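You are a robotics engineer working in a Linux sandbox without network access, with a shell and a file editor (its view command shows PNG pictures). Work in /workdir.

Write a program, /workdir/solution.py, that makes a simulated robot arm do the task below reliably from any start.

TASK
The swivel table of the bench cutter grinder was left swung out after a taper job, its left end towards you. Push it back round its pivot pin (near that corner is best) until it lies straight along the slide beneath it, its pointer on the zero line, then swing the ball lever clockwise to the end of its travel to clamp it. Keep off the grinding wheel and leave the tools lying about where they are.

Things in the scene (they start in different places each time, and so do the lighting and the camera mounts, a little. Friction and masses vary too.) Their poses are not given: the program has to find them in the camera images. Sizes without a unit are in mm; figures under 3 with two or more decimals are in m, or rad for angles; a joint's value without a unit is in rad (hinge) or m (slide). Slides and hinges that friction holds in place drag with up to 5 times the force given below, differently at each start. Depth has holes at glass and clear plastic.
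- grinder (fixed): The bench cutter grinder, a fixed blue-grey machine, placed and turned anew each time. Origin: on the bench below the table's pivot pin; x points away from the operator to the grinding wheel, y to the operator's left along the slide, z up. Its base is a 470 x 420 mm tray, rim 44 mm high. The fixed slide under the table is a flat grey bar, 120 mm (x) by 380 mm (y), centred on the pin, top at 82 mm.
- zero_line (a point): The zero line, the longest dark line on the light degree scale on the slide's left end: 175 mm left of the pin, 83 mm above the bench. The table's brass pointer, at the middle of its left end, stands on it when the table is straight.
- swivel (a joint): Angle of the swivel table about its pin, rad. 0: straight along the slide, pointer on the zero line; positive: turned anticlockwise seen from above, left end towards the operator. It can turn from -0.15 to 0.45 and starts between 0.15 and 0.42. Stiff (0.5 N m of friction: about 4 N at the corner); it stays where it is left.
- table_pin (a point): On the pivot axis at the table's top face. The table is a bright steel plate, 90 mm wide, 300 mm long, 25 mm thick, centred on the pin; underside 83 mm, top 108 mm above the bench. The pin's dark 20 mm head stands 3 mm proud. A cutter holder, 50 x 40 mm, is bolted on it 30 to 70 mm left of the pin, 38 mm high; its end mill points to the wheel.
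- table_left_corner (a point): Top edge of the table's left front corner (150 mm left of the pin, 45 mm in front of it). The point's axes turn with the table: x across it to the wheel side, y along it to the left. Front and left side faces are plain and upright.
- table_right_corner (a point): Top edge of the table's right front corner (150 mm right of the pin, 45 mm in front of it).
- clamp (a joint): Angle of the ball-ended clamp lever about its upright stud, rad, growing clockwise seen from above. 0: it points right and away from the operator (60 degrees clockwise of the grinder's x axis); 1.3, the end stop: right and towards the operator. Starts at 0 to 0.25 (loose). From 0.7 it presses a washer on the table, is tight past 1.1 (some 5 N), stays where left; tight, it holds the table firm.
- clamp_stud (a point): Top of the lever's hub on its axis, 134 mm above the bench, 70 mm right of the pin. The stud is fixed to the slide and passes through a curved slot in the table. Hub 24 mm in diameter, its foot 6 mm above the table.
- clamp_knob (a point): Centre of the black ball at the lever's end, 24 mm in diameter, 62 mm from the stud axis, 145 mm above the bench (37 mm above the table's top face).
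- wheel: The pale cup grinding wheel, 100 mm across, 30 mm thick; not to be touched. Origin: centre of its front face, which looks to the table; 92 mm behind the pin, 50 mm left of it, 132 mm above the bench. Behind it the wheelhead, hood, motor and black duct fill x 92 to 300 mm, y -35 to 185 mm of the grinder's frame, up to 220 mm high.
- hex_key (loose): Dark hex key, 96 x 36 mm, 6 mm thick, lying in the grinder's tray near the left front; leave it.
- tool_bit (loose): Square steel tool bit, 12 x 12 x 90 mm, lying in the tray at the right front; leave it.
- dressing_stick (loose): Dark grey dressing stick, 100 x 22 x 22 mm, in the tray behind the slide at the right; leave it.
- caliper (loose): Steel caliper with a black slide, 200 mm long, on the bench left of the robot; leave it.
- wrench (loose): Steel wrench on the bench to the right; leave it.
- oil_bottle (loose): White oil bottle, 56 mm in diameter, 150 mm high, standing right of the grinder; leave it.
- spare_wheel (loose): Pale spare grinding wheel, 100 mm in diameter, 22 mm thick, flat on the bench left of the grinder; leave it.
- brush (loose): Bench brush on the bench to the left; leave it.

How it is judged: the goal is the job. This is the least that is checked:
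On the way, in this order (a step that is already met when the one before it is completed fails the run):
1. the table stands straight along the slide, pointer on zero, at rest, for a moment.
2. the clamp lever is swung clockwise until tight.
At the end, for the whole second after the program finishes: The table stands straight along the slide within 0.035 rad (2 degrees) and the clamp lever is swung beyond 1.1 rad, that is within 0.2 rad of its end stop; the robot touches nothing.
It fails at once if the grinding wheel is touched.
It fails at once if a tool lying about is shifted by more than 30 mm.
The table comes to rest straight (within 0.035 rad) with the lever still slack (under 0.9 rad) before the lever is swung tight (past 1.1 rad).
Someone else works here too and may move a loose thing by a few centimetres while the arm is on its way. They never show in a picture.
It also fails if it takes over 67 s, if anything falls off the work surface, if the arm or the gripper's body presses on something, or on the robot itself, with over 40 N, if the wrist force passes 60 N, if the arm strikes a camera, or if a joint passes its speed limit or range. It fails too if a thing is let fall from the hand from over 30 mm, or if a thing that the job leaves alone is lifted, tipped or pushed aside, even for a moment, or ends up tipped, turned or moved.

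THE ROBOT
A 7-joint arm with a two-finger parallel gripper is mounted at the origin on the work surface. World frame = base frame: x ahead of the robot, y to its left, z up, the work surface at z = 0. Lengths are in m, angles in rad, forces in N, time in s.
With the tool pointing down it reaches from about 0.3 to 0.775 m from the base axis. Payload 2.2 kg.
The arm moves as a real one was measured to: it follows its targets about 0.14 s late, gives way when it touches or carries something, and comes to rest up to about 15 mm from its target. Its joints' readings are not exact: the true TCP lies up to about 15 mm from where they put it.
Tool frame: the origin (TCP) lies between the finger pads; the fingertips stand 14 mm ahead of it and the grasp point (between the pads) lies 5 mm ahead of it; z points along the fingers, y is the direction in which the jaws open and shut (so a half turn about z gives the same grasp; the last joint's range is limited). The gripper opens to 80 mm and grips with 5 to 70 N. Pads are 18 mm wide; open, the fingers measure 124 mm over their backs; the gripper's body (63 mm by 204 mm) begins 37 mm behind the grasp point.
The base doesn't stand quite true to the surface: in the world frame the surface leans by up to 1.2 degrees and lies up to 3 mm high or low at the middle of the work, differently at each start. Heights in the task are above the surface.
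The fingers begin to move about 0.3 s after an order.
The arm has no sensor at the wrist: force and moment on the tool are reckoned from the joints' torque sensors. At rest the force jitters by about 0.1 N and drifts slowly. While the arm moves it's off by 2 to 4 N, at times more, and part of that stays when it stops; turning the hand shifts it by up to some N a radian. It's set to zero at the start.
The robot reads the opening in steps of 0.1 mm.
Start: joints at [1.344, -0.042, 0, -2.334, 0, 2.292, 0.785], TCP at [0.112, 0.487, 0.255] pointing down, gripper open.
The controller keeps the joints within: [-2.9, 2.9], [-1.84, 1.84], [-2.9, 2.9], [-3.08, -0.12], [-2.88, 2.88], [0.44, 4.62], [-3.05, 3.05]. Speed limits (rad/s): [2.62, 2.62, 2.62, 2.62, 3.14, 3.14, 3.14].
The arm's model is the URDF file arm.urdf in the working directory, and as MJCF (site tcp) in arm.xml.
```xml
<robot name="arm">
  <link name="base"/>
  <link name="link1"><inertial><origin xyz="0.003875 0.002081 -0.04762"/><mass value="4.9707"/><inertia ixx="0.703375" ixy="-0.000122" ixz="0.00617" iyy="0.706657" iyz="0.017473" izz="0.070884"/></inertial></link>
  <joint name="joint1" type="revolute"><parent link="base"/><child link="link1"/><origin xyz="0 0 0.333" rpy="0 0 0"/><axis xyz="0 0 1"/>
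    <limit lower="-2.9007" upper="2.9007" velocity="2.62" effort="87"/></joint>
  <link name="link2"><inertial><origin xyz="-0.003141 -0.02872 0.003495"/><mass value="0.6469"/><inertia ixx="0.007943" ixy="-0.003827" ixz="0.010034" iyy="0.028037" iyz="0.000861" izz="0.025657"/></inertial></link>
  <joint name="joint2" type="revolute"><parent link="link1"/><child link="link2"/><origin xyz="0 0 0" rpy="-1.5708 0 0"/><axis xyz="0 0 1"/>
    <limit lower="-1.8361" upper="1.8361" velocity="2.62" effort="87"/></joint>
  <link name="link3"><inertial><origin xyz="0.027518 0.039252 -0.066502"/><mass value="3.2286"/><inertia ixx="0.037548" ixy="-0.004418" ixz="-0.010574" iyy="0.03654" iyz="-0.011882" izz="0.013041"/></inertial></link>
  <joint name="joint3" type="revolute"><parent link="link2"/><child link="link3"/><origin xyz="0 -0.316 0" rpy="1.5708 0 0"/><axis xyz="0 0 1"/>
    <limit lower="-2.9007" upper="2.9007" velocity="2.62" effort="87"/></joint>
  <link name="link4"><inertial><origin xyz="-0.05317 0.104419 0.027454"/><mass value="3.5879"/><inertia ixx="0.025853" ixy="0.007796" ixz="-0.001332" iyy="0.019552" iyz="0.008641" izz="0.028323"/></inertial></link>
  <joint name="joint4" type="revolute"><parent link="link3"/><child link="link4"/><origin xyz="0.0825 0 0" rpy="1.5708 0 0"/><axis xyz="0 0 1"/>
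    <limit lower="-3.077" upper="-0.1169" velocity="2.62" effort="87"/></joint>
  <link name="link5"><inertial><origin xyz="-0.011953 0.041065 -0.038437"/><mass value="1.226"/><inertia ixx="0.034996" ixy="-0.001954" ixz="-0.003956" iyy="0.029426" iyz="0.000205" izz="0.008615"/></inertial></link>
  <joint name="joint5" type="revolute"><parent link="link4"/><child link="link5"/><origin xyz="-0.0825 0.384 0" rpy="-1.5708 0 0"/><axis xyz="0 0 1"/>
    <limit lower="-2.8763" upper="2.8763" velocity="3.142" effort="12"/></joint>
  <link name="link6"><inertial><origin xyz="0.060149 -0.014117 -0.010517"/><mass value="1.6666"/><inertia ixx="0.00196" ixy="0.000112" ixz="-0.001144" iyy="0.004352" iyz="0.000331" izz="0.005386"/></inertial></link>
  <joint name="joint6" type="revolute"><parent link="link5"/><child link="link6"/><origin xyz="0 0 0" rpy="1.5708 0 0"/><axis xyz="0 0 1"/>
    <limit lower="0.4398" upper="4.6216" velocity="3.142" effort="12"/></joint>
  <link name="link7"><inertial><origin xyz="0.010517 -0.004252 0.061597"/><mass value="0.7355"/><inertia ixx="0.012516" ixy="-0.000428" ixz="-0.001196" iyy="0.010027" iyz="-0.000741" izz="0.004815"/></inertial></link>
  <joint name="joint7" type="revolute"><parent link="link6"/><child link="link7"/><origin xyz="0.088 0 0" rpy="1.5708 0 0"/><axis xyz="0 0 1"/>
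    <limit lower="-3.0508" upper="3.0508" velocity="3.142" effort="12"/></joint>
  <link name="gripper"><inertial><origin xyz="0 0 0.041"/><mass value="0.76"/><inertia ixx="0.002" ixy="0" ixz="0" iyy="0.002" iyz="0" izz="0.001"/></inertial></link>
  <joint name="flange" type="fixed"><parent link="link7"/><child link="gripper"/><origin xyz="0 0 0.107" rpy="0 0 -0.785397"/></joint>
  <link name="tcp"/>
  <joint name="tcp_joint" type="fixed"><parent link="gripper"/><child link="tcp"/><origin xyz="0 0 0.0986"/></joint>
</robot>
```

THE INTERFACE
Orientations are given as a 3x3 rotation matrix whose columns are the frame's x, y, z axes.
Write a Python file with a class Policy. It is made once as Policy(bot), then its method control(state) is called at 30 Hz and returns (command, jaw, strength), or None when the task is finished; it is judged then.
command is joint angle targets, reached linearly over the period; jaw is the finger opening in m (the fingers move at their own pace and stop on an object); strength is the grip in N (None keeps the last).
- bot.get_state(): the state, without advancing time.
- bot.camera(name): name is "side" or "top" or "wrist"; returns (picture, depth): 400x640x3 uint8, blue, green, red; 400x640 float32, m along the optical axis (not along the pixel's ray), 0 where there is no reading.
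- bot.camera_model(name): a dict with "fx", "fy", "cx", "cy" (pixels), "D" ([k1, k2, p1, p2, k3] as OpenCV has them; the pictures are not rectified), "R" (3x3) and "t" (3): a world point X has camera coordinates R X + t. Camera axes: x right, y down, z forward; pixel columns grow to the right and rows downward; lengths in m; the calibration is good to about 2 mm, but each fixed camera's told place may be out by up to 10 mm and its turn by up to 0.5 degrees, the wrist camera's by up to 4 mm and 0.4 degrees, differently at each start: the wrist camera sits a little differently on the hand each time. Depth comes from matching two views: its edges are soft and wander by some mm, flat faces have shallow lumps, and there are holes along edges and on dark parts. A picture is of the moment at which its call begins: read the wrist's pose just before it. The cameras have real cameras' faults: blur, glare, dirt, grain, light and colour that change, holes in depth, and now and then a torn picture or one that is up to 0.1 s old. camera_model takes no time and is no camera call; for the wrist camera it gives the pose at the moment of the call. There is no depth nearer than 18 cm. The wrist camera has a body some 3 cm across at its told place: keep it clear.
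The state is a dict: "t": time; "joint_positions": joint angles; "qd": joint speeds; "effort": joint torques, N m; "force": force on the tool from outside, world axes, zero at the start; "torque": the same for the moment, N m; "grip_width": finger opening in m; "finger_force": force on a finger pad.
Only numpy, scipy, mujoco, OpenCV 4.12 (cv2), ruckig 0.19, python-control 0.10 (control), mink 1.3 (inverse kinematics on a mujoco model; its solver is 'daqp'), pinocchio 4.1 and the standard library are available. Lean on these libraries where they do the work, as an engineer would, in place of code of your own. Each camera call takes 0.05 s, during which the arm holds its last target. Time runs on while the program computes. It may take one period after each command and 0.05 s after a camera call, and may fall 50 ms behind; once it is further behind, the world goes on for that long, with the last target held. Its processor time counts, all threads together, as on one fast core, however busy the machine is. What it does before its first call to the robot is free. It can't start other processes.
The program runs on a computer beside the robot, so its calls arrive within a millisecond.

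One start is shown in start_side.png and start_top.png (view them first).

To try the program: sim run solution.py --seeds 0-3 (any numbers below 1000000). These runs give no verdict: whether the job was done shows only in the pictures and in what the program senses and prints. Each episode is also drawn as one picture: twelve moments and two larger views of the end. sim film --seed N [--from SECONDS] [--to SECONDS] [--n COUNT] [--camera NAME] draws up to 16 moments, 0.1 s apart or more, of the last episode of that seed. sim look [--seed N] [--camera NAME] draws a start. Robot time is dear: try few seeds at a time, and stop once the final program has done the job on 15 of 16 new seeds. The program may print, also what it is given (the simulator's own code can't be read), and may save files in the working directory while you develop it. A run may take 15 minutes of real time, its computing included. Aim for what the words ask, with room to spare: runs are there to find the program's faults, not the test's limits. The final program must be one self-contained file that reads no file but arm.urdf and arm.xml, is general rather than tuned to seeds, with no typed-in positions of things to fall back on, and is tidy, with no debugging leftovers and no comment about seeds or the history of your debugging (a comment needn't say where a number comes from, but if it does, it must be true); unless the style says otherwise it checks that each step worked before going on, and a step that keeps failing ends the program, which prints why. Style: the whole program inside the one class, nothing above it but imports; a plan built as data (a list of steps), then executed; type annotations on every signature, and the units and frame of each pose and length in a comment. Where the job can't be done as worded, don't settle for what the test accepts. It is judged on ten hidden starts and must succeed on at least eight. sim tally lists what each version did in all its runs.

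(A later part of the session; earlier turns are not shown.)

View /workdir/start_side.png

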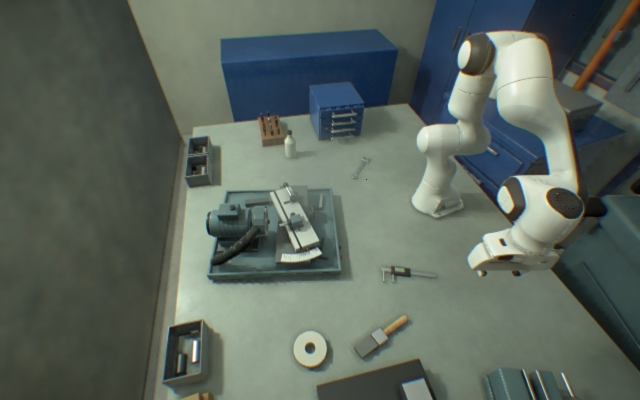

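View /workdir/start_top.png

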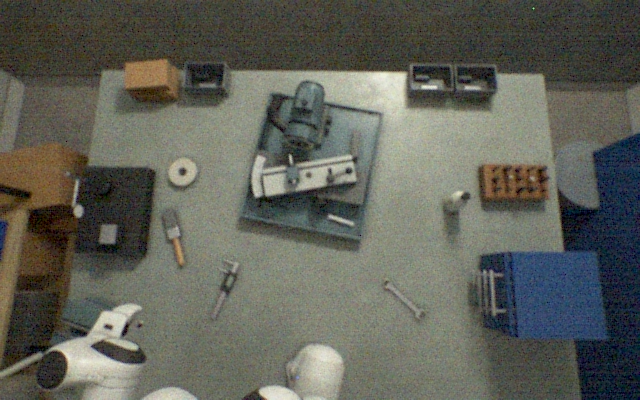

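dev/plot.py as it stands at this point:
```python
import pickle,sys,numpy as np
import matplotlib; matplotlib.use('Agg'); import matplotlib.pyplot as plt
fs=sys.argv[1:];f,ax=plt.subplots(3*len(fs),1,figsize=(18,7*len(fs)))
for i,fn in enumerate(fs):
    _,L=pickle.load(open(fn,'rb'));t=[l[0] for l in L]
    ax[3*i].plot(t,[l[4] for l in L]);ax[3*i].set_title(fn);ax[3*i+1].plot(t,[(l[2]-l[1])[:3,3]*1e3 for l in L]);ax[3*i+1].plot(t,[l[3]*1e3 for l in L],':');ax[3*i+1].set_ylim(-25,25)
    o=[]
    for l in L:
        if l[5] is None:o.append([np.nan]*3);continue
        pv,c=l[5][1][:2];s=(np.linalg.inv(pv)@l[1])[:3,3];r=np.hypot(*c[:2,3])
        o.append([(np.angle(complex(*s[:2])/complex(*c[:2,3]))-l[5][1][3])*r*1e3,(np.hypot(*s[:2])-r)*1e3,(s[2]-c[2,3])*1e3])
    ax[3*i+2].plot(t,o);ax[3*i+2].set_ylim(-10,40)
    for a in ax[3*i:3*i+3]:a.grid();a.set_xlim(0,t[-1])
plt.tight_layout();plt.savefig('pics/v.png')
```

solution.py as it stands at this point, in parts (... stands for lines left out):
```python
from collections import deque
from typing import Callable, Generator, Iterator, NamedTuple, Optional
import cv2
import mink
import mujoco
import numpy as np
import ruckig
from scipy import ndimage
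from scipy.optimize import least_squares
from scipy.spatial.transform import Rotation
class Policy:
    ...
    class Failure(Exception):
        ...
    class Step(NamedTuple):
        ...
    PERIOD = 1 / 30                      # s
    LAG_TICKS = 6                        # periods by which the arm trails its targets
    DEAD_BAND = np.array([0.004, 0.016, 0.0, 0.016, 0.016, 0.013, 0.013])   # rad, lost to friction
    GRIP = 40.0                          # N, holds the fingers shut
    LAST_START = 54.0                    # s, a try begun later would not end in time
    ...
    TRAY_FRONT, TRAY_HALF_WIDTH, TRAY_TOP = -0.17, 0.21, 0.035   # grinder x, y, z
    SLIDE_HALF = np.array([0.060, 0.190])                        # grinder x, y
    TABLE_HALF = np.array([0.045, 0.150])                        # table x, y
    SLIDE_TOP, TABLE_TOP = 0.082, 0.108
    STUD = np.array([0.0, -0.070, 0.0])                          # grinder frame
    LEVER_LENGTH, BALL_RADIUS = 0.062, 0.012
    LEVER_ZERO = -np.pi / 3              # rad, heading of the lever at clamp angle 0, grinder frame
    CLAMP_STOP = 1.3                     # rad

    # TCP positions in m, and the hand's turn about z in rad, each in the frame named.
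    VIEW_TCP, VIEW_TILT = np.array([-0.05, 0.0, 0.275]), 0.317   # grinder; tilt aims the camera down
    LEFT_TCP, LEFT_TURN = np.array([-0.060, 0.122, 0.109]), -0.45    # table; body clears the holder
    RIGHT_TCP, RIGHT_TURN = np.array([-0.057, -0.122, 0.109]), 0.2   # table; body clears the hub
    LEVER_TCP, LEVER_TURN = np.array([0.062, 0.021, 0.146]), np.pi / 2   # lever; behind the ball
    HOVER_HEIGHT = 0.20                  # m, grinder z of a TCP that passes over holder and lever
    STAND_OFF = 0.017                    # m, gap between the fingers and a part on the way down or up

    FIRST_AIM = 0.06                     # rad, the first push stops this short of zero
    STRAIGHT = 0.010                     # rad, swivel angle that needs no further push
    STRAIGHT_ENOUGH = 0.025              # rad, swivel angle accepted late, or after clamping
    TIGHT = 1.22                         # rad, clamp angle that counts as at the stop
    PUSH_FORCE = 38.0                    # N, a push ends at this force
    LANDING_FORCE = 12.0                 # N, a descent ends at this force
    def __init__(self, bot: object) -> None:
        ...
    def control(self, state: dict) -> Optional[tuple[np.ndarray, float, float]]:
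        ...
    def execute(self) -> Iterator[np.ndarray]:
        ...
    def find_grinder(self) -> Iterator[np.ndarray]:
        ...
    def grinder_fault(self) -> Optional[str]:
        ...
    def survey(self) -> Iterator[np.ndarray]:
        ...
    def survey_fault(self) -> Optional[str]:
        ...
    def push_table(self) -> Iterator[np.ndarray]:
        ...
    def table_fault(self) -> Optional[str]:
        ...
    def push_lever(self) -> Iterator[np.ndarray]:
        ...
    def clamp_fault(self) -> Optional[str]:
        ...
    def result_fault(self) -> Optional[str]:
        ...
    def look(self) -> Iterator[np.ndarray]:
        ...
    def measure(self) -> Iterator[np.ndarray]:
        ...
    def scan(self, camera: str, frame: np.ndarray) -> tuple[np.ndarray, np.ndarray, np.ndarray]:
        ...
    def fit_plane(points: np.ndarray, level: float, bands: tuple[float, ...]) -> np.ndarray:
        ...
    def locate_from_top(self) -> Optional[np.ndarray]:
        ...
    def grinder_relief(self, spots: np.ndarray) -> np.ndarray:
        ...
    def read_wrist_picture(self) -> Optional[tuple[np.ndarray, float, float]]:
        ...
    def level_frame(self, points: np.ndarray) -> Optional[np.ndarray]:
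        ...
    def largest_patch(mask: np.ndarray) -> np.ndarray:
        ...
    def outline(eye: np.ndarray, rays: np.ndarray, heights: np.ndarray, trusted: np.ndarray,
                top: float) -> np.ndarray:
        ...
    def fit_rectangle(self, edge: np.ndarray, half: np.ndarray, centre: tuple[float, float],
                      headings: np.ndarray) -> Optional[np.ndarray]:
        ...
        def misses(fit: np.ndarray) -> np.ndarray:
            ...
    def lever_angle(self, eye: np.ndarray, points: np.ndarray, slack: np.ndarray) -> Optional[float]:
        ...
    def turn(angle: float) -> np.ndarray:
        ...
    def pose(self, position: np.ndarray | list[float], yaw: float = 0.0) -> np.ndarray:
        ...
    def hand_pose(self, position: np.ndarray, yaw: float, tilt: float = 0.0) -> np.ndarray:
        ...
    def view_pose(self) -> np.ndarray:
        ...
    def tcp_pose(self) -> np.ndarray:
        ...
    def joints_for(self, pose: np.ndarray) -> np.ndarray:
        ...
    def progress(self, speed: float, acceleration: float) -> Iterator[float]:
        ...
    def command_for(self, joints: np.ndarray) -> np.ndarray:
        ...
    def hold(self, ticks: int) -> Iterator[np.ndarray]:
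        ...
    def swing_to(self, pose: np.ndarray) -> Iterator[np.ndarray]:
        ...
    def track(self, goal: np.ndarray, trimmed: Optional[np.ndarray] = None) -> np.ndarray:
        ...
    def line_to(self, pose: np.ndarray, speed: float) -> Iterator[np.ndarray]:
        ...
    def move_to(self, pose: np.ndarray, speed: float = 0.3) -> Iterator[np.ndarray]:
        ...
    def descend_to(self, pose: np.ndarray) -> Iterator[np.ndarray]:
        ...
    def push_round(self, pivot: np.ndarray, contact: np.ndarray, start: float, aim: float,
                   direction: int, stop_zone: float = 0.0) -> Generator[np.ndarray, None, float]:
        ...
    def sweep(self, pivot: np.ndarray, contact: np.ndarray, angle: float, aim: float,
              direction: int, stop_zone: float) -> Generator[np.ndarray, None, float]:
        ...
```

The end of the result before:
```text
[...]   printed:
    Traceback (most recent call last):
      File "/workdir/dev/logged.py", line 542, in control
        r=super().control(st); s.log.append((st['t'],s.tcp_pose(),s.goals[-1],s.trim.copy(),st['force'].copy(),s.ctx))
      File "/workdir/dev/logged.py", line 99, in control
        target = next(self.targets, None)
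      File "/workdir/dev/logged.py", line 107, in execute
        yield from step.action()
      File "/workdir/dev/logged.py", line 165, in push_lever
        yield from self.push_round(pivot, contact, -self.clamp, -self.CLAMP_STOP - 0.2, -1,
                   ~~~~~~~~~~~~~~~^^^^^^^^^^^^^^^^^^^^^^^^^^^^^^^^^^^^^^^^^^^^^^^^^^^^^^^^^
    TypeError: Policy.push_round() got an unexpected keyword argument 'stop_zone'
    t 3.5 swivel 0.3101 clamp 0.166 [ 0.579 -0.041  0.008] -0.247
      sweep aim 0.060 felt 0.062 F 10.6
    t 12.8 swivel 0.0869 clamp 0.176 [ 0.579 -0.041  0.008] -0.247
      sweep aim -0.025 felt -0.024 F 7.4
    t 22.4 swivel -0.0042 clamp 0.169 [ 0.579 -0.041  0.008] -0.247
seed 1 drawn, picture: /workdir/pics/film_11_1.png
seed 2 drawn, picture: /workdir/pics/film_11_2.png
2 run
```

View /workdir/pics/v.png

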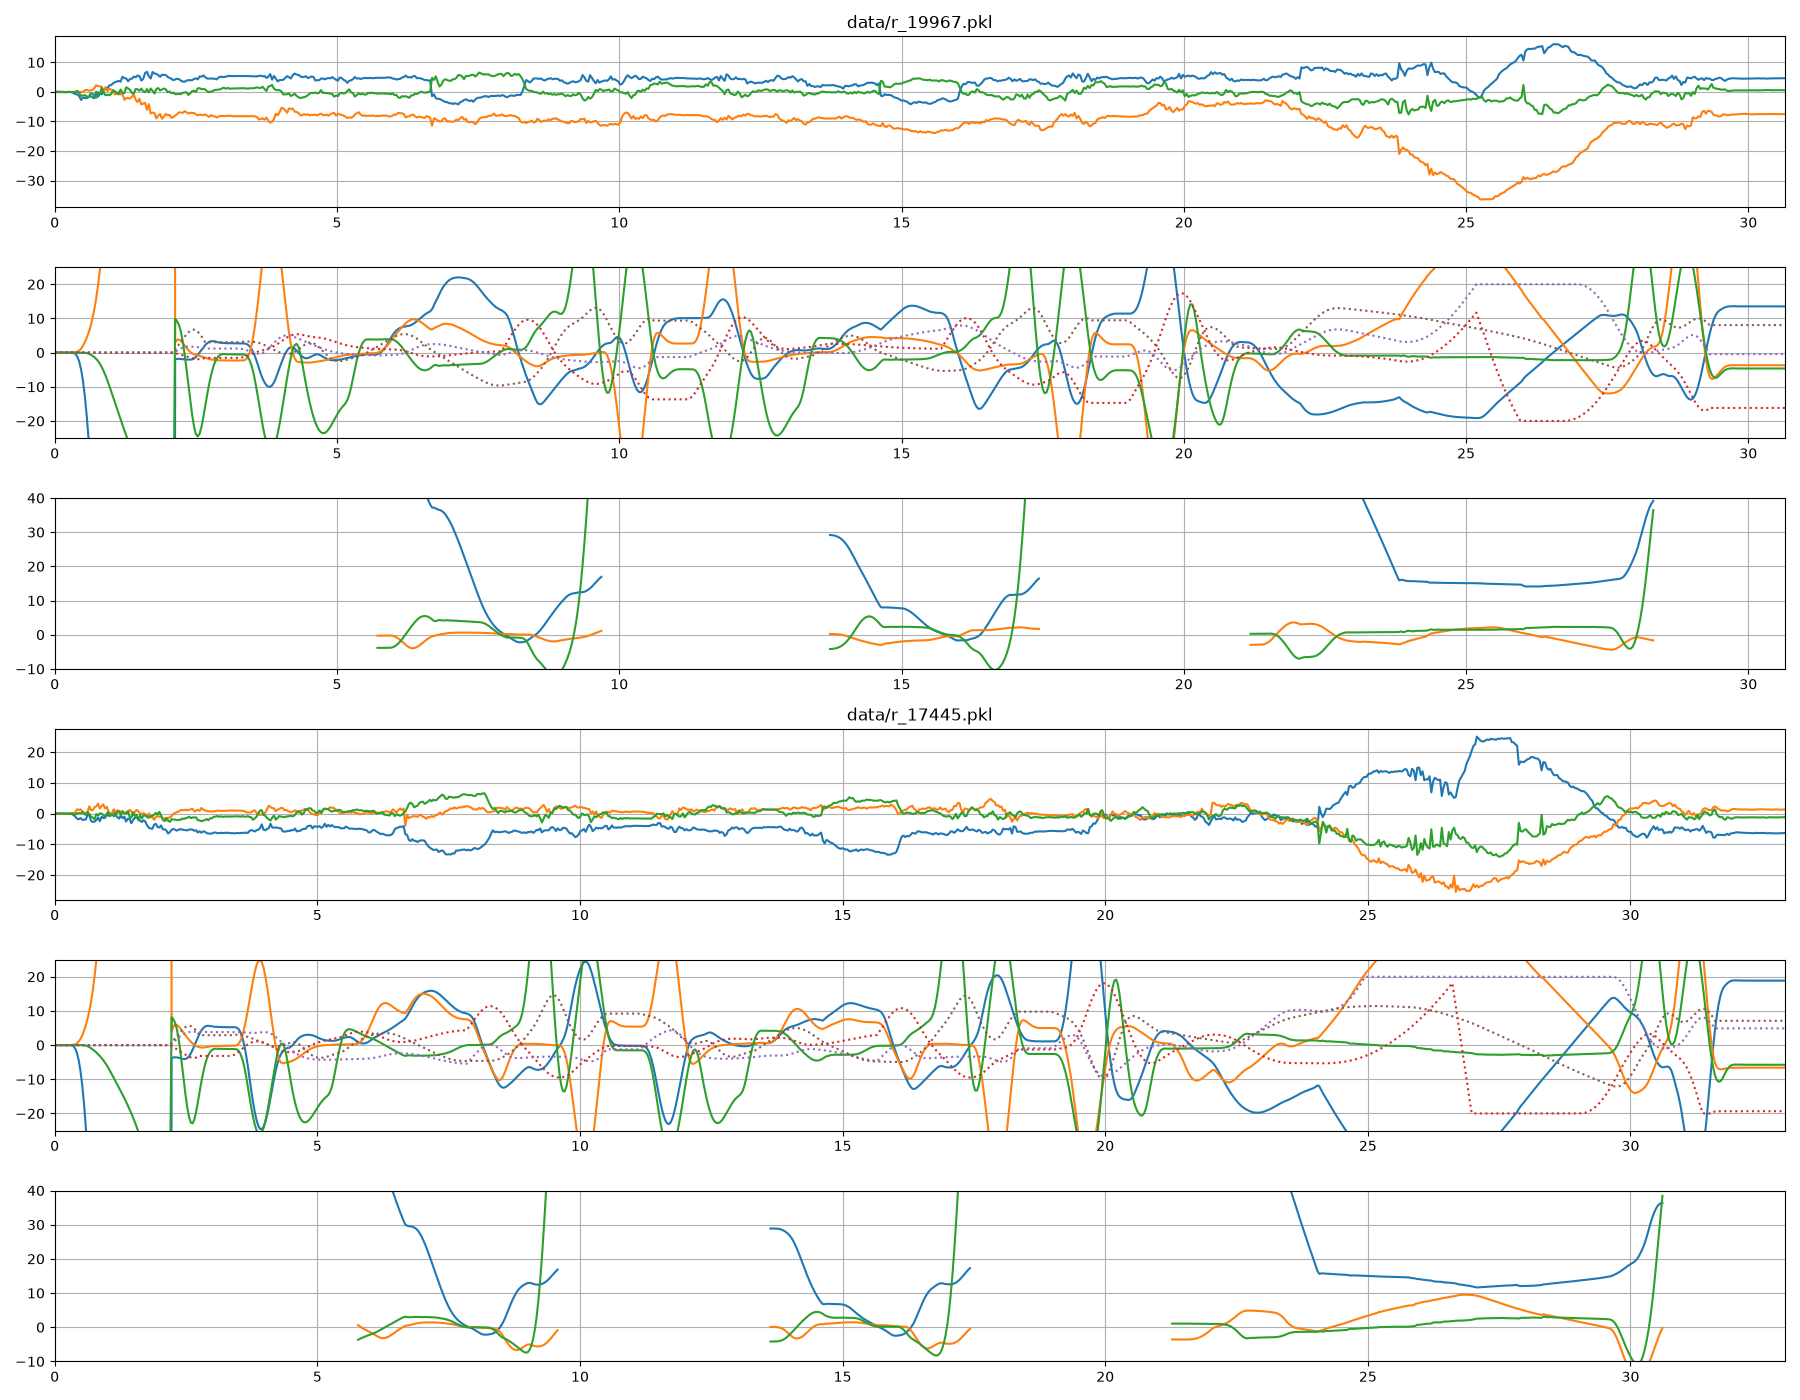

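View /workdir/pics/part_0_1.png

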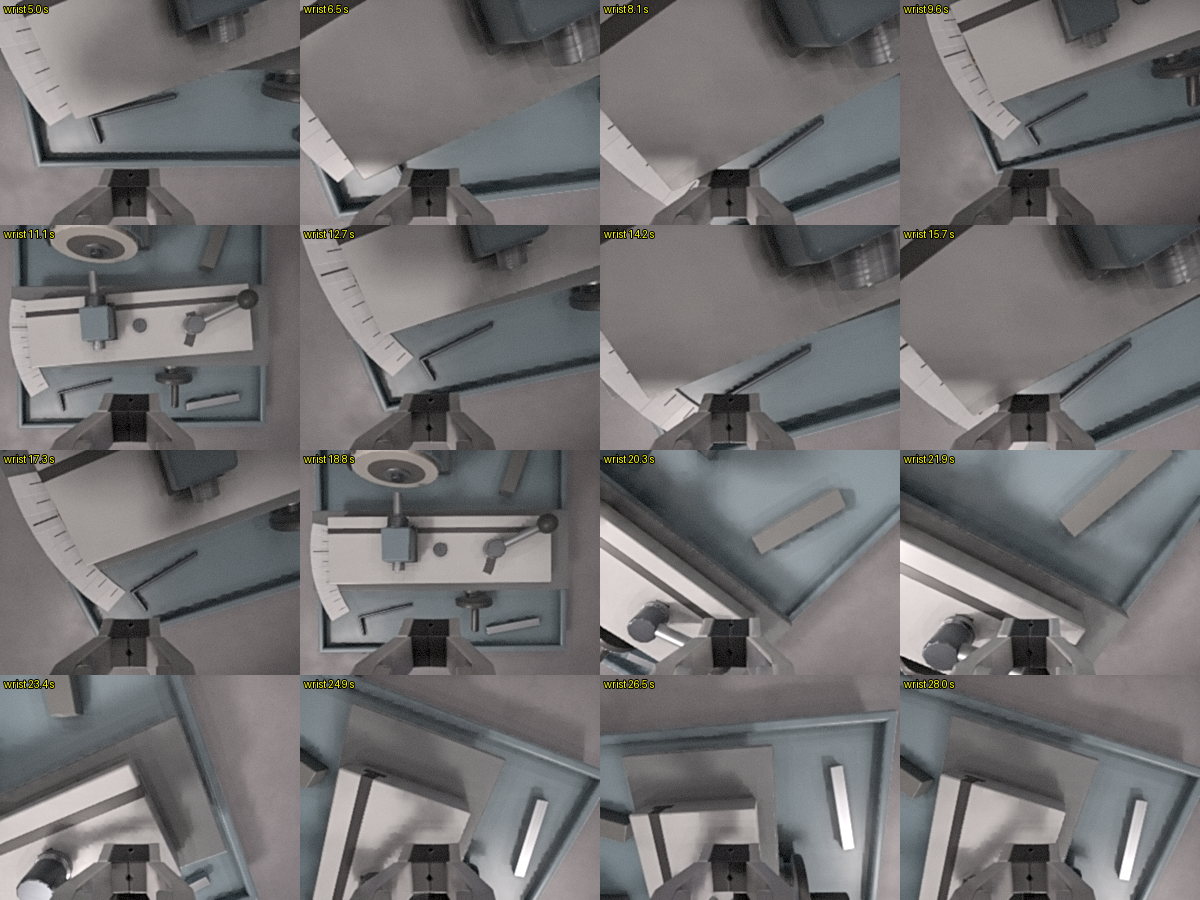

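```bash
cd /workdir; sed -i 's/def push_round(s,\*a)/def push_round(s,*a,**k)/; s/push_round(\*a)/push_round(*a,**k)/' dev/wrap.txt
cat > dev/touch.txt <<'E'

Logged=Policy
class Policy(Logged):
    def execute(s):
        yield from super().execute()
        P=lambda z: s.grinder@s.hand_pose([-.02,.125,z],-.45)
        yield from s.move_to(P(.2)); yield from s.descend_to(P(.14)); f=None
        for i,g in enumerate(s.line_to(P(.105),.01)):
            yield s.track(g,np.eye(3))
            if i==20: f=s.state['force'][2]
            if f is not None and s.state['force'][2]-f>4: break
        print('touch: tip z (expect .108)',(np.linalg.inv(s.grinder)@s.tcp_pose())[2,3]-.014)
        yield from s.move_to(s.grinder@s.hand_pose([-.03,.165,.19],0)); yield from s.hold(15)
E
cat solution.py dev/wrap.txt dev/touch.txt > dev/touch.py; sim run dev/touch.py --seeds 3-5; python dev/plot.py $(ls -tr data/r_* | tail -3)
```

View /workdir/pics/v.png

```text
seed 3: ran (41.28 s, 0.14 s of it while the program computed)
  peaks (forces smoothed over 0.04 s; joint_speed as a share of its limit): {'wrist_N': 14.47, 'joint_speed': 0.46}
  printed:
    t 3.5 swivel 0.1719 clamp 0.100 [ 0.566 -0.053  0.01 ] 0.053
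      sweep aim 0.060 felt 0.061 F 11.4
    t 13.1 swivel 0.0809 clamp 0.099 [ 0.566 -0.053  0.01 ] 0.053
      sweep aim -0.019 felt -0.018 F 14.4
    t 21.9 swivel -0.0025 clamp 0.099 [ 0.566 -0.053  0.01 ] 0.053
      sweep aim -1.500 felt -1.315 F 14.7
    t 32.5 swivel -0.0020 clamp 1.308 [ 0.566 -0.053  0.01 ] 0.053
    t 33.2 swivel -0.0009 clamp 1.312 [ 0.566 -0.053  0.01 ] 0.053
    Done: table at -0.001 rad, clamp lever at 1.31 rad.
    touch: tip z (expect .108) 0.10298431189113029
    data/r_12860.pkl
seed 4: ran (41.21 s, 0.14 s of it while the program computed)
  peaks (forces smoothed over 0.04 s; joint_speed as a share of its limit): {'wrist_N': 12.03, 'joint_speed': 0.5}
  printed:
    t 3.4 swivel 0.3135 clamp 0.090 [0.644 0.003 0.009] -0.247
      sweep aim 0.060 felt 0.062 F 9.5
    t 12.6 swivel 0.0605 clamp 0.091 [0.644 0.003 0.009] -0.247
      sweep aim 0.001 felt 0.003 F 6.4
    t 22.1 swivel 0.0018 clamp 0.095 [0.644 0.003 0.009] -0.247
      sweep aim -1.500 felt -1.318 F 13.8
    t 32.9 swivel 0.0046 clamp 1.299 [0.644 0.003 0.009] -0.247
    t 33.7 swivel 0.0048 clamp 1.303 [0.644 0.003 0.009] -0.247
    Done: table at +0.005 rad, clamp lever at 1.30 rad.
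    touch: tip z (expect .108) 0.10790825998970531
    data/r_52282.pkl
seed 5: ran (41.19 s, 0.09 s of it while the program computed)
  peaks (forces smoothed over 0.04 s; joint_speed as a share of its limit): {'wrist_N': 12.48, 'joint_speed': 0.49}
  printed:
    t 3.3 swivel 0.1616 clamp 0.088 [0.634 0.062 0.008] -0.129
      sweep aim 0.060 felt 0.062 F 11.5
    t 12.3 swivel 0.0378 clamp 0.091 [0.634 0.062 0.008] -0.129
      sweep aim 0.024 felt 0.026 F 9.6
    t 22.0 swivel 0.0040 clamp 0.100 [0.634 0.062 0.008] -0.129
      sweep aim -1.500 felt -1.342 F 15.8
    t 32.9 swivel 0.0065 clamp 1.299 [0.634 0.062 0.008] -0.129
    t 33.6 swivel 0.0060 clamp 1.302 [0.634 0.062 0.008] -0.129
    Done: table at +0.006 rad, clamp lever at 1.30 rad.
    touch: tip z (expect .108) 0.10731243057075615
    data/r_13556.pkl
seed 3 drawn, picture: /workdir/pics/film_14_3.png
seed 4 drawn, picture: /workdir/pics/film_14_4.png
seed 5 drawn, picture: /workdir/pics/film_14_5.png
3 run
```

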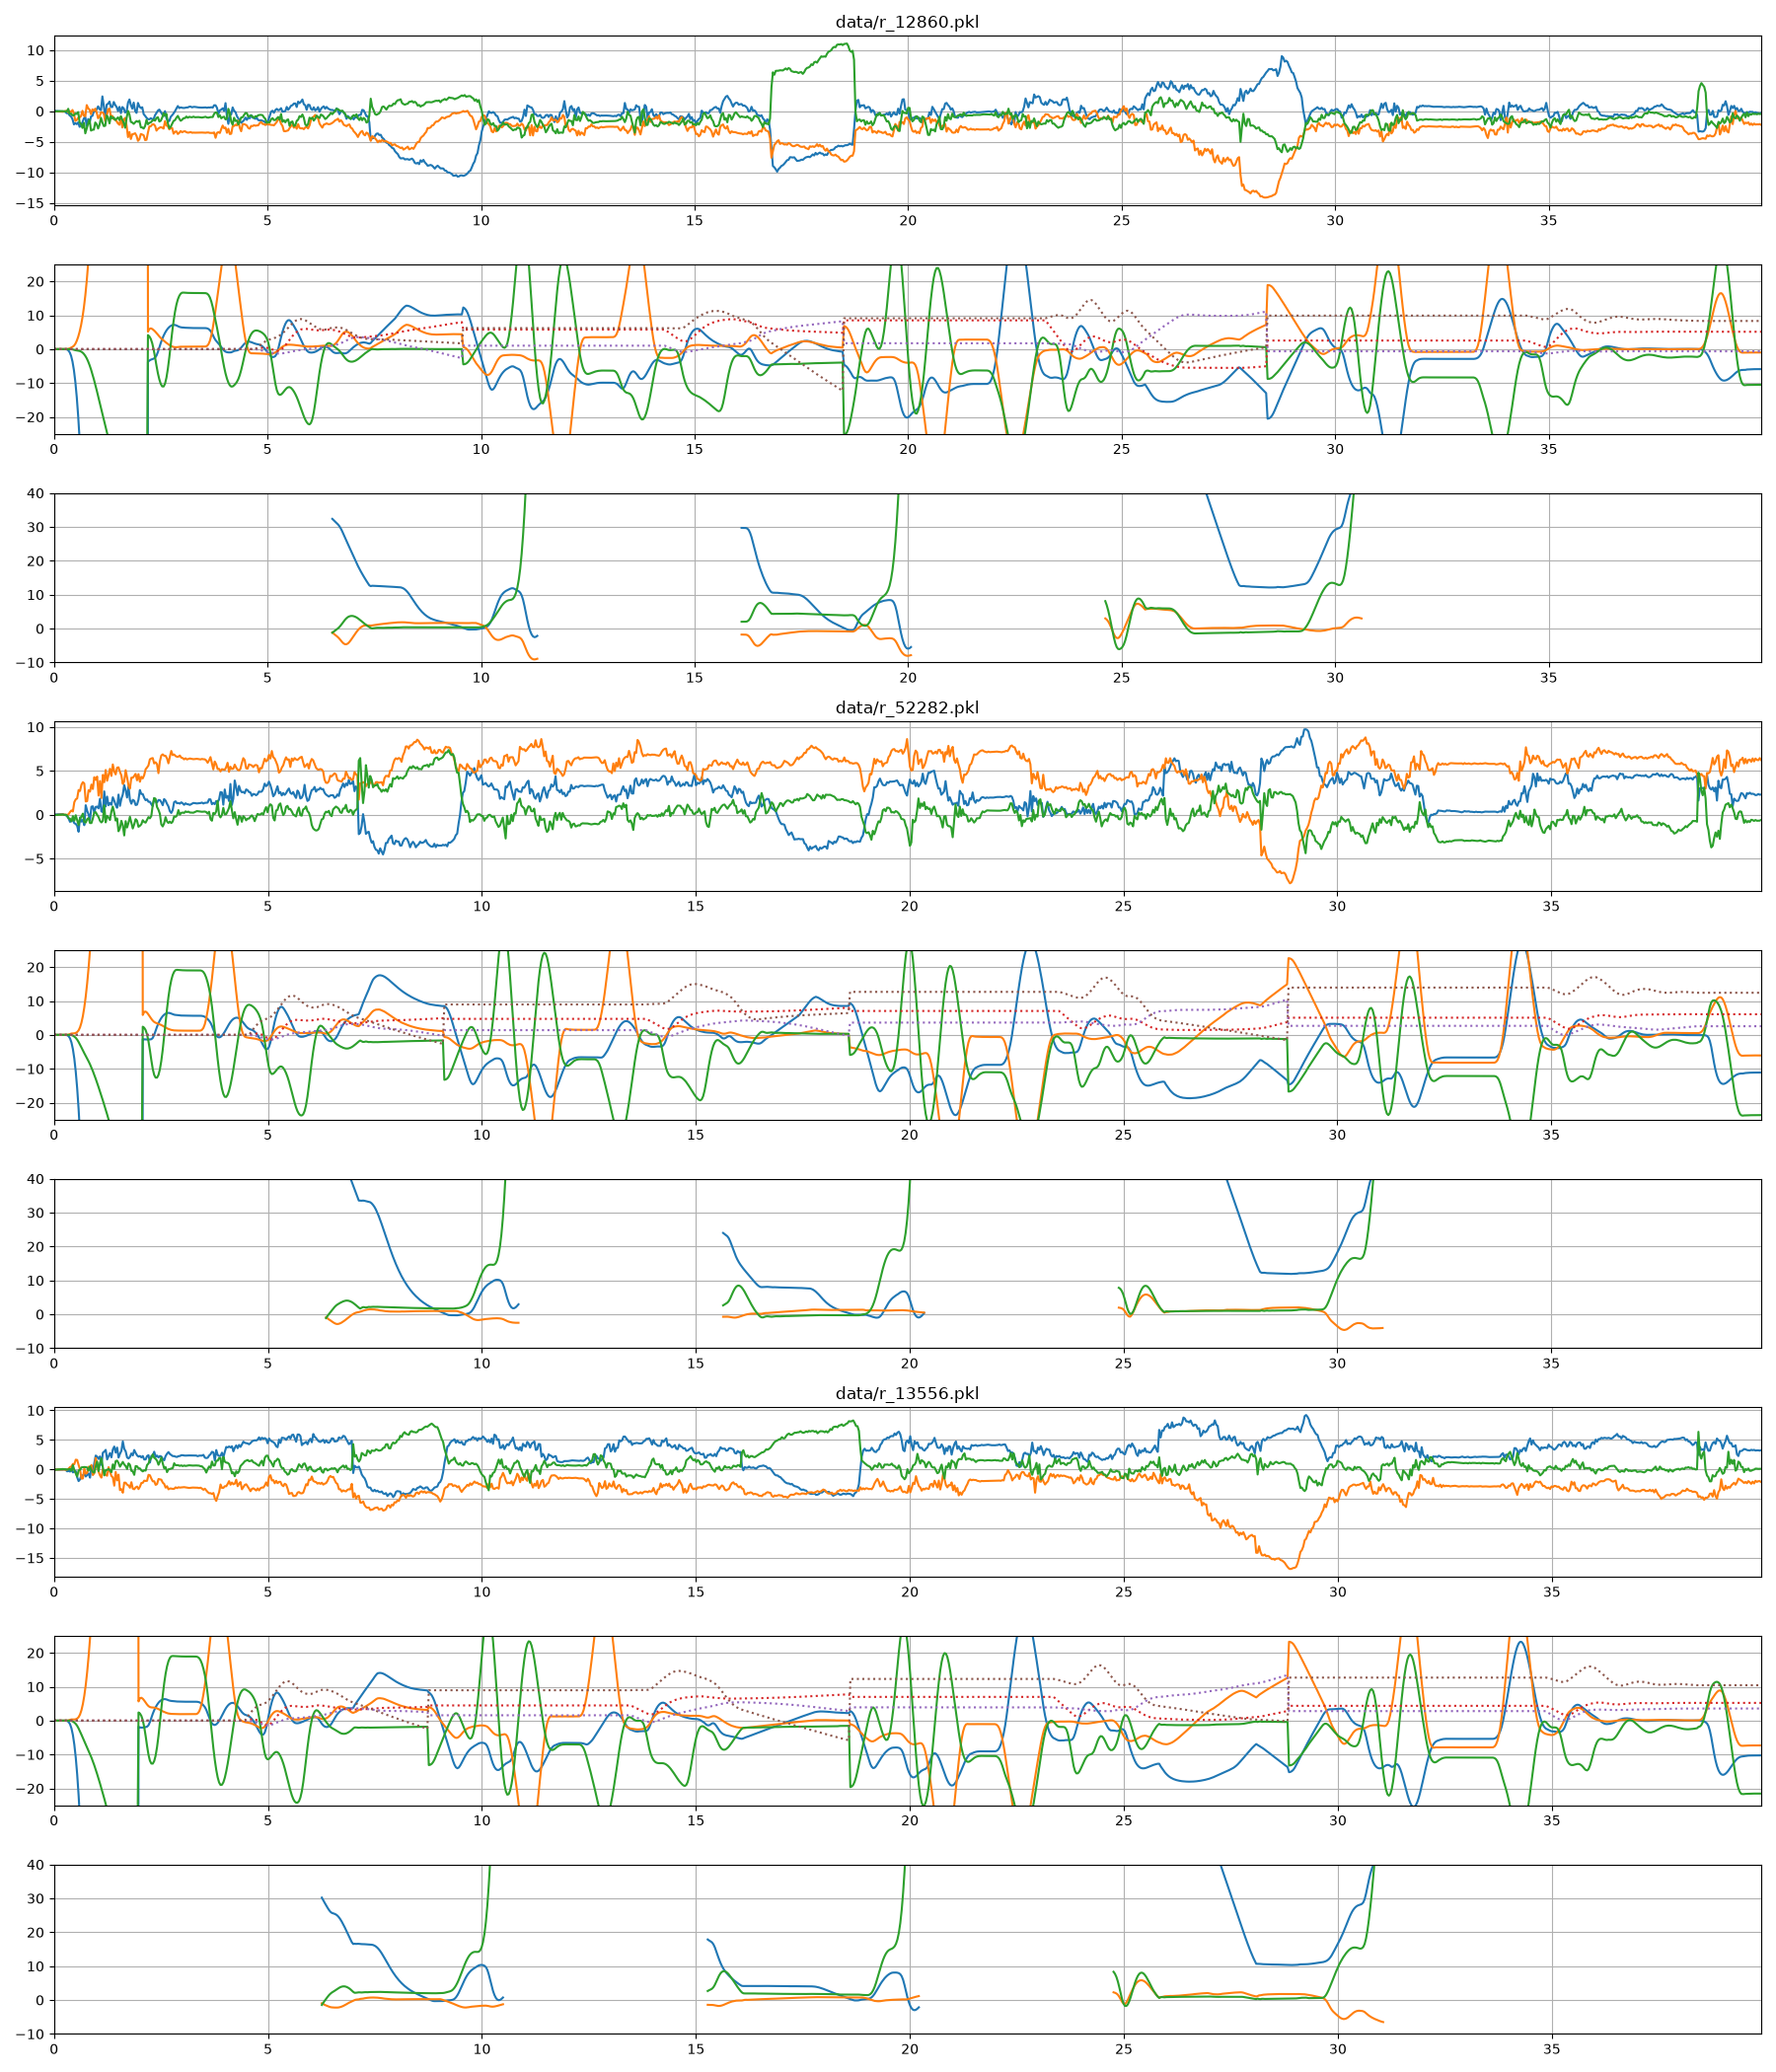

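```bash
cd /workdir; sed -i 's/0.122, 0.109\]/0.122, 0.106]/' solution.py
sed -i "s/st\['force'\].copy(),s.ctx))/st['force'].copy(),s.ctx,np.array(st['joint_positions']),None if r is None else r[0]))/" dev/wrap.txt
(cat solution.py dev/wrap.txt dev/touch.txt; echo "Policy.FIRST_AIM=-0.07") > dev/over.py; sim run dev/over.py --seeds 6; python dev/plot.py $(ls -tr data/r_* | tail -1); sim film --seed 6 --from 14 --to 19 --n 4 --camera wrist; ls -t pics | head -3
```

View /workdir/pics/v.png

```text
seed 6: ran (42.37 s, 0.07 s of it while the program computed)
  peaks (forces smoothed over 0.04 s; joint_speed as a share of its limit): {'wrist_N': 12.15, 'joint_speed': 0.44}
  printed:
    t 3.5 swivel 0.4116 clamp 0.160 [ 0.606 -0.032  0.013] -0.068
      sweep aim -0.070 felt -0.069 F 12.7
    t 13.7 swivel -0.0478 clamp 0.158 [ 0.606 -0.032  0.013] -0.068
      sweep aim 0.011 felt 0.009 F 9.4
    t 23.1 swivel 0.0070 clamp 0.160 [ 0.606 -0.032  0.013] -0.068
      sweep aim -1.500 felt -1.310 F 16.2
    t 33.7 swivel 0.0080 clamp 1.300 [ 0.606 -0.032  0.013] -0.068
    t 34.4 swivel 0.0089 clamp 1.301 [ 0.606 -0.032  0.013] -0.068
    Done: table at +0.009 rad, clamp lever at 1.30 rad.
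    touch: tip z (expect .108) 0.10353471052040343
    data/r_35377.pkl
seed 6 drawn, picture: /workdir/pics/film_15_6.png
1 run
picture: /workdir/pics/part_1_6.png
part_1_6.png
v.png
film_15_6.png
```

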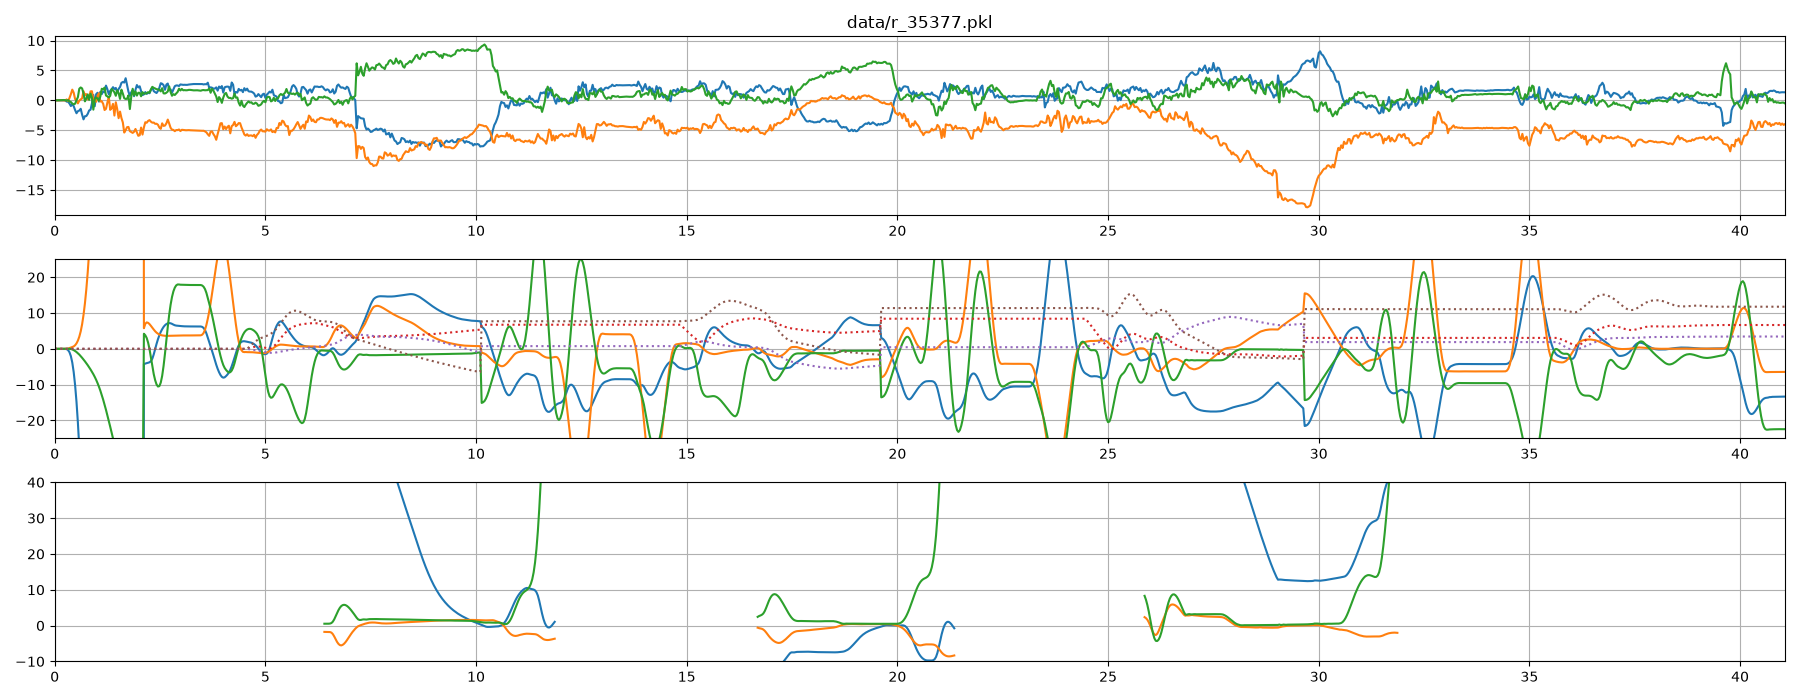

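```bash
cd /workdir; cat > dev/sur.py <<'E'
import pickle,sys,numpy as np,mujoco
from scipy.optimize import least_squares
class Arm:
    def __init__(s,x):
        s.m=mujoco.MjModel.from_xml_path('arm.xml');s.m.opt.gravity[:]=0;s.m.opt.timestep=1/240;s.m.opt.integrator=3;s.d=mujoco.MjData(s.m)
        s.kp=np.exp(x[:7]);s.m.dof_damping[:]=s.kp*np.exp(x[7:14]);s.m.dof_frictionloss[:]=s.kp*np.exp(x[14:21]);s.b=x[21:28]*.02;s.tau=np.exp(x[28]);s.m.dof_solimp[:,:2]=.999
    def reset(s,q,c): s.d.qpos[:]=q;s.d.qvel[:]=0;s.c=c.copy();s.f=c.copy()
    def step(s,c):
        for k in range(8):
            s.f+=(s.c+(c-s.c)*(k+1)/8-s.f)*(1-np.exp(-1/240/s.tau));s.d.qfrc_applied[:]=s.kp*(s.f+s.b-s.d.qpos);mujoco.mj_step(s.m,s.d)
        s.c=c.copy();return s.d.qpos.copy()
if __name__=='__main__':
    _,L=pickle.load(open('data/r_35377.pkl','rb'))
    segs=[[l for l in L if a<l[0]<b] for a,b in[(3.4,7.05),(13.6,17.35),(23.0,26.7),(34.3,39.3)]]
    x0=np.r_[np.log([200,150,150,100,40,30,15]),np.log([.12]*7),np.log([.005,.017,.01,.019,.022,.017,.016]),0,.6,0,0,0,0,0,np.log(.03)]
    def res(x):
        a=Arm(x);o=[]
        for S in segs:
            a.reset(S[0][6],S[0][7]);o+=[a.step(l[7])-n[6] for l,n in zip(S,S[1:])]
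        return np.r_[np.ravel(o),.003*(x-x0)]
    r=least_squares(res,x0,diff_step=None,jac=lambda x:(lambda r0:np.array([(res(x+.01*e)-r0)/.01 for e in np.eye(29)]).T)(res(x)),max_nfev=25);x=r.x
    np.set_printoptions(precision=4,suppress=True);print(np.exp(x[:21]).reshape(3,7),x[21:28]*.02,np.exp(x[28]),r.fun[:-29].reshape(-1,7).std(0));np.save('data/arm.npy',x)
E
OMP_NUM_THREADS=1 python dev/sur.py
```

```text
[[ 254.6757  202.8349 2284.8366 1706.2906  383.0683  795.0683    8.2976]
 [   0.0587    0.1238    0.4896    0.1277    0.0745    0.0609    0.0739]
 [   0.0072    0.0169    0.0009    0.0115    0.0229    0.0163    0.0103]] [-0.0017  0.0139 -0.0002 -0.0053  0.0003  0.0056 -0.004 ] 0.08160513717419533 [0.0017 0.0058 0.0027 0.0074 0.0022 0.0059 0.0053]
```

```bash
cd /workdir; cat > dev/j.py <<'E'
import pickle,numpy as np,sys; sys.path.insert(0,'dev')
import matplotlib; matplotlib.use('Agg'); import matplotlib.pyplot as plt
from sur import Arm
_,L=pickle.load(open('data/r_35377.pkl','rb'));f,ax=plt.subplots(3,3,figsize=(18,12));A=Arm(np.load('data/arm.npy'))
for c,(a,b) in enumerate([(14.4,17.4),(24,26.7),(35.3,39.3)]):
    S=[l for l in L if a<l[0]<b];t=np.array([l[0] for l in S]);Q=np.array([l[6] for l in S]);C=np.array([l[7] for l in S]);V=np.gradient(Q,t,axis=0)
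    for r,j in enumerate([1,3,5]):
        ax[r,c].plot(t[5:],(np.roll(C,5,0)-Q)[5:,j],t,V[:,j]*.1);ax[r,c].grid()
plt.tight_layout();plt.savefig('pics/v.png')
E
python dev/j.py
```

View /workdir/pics/v.png

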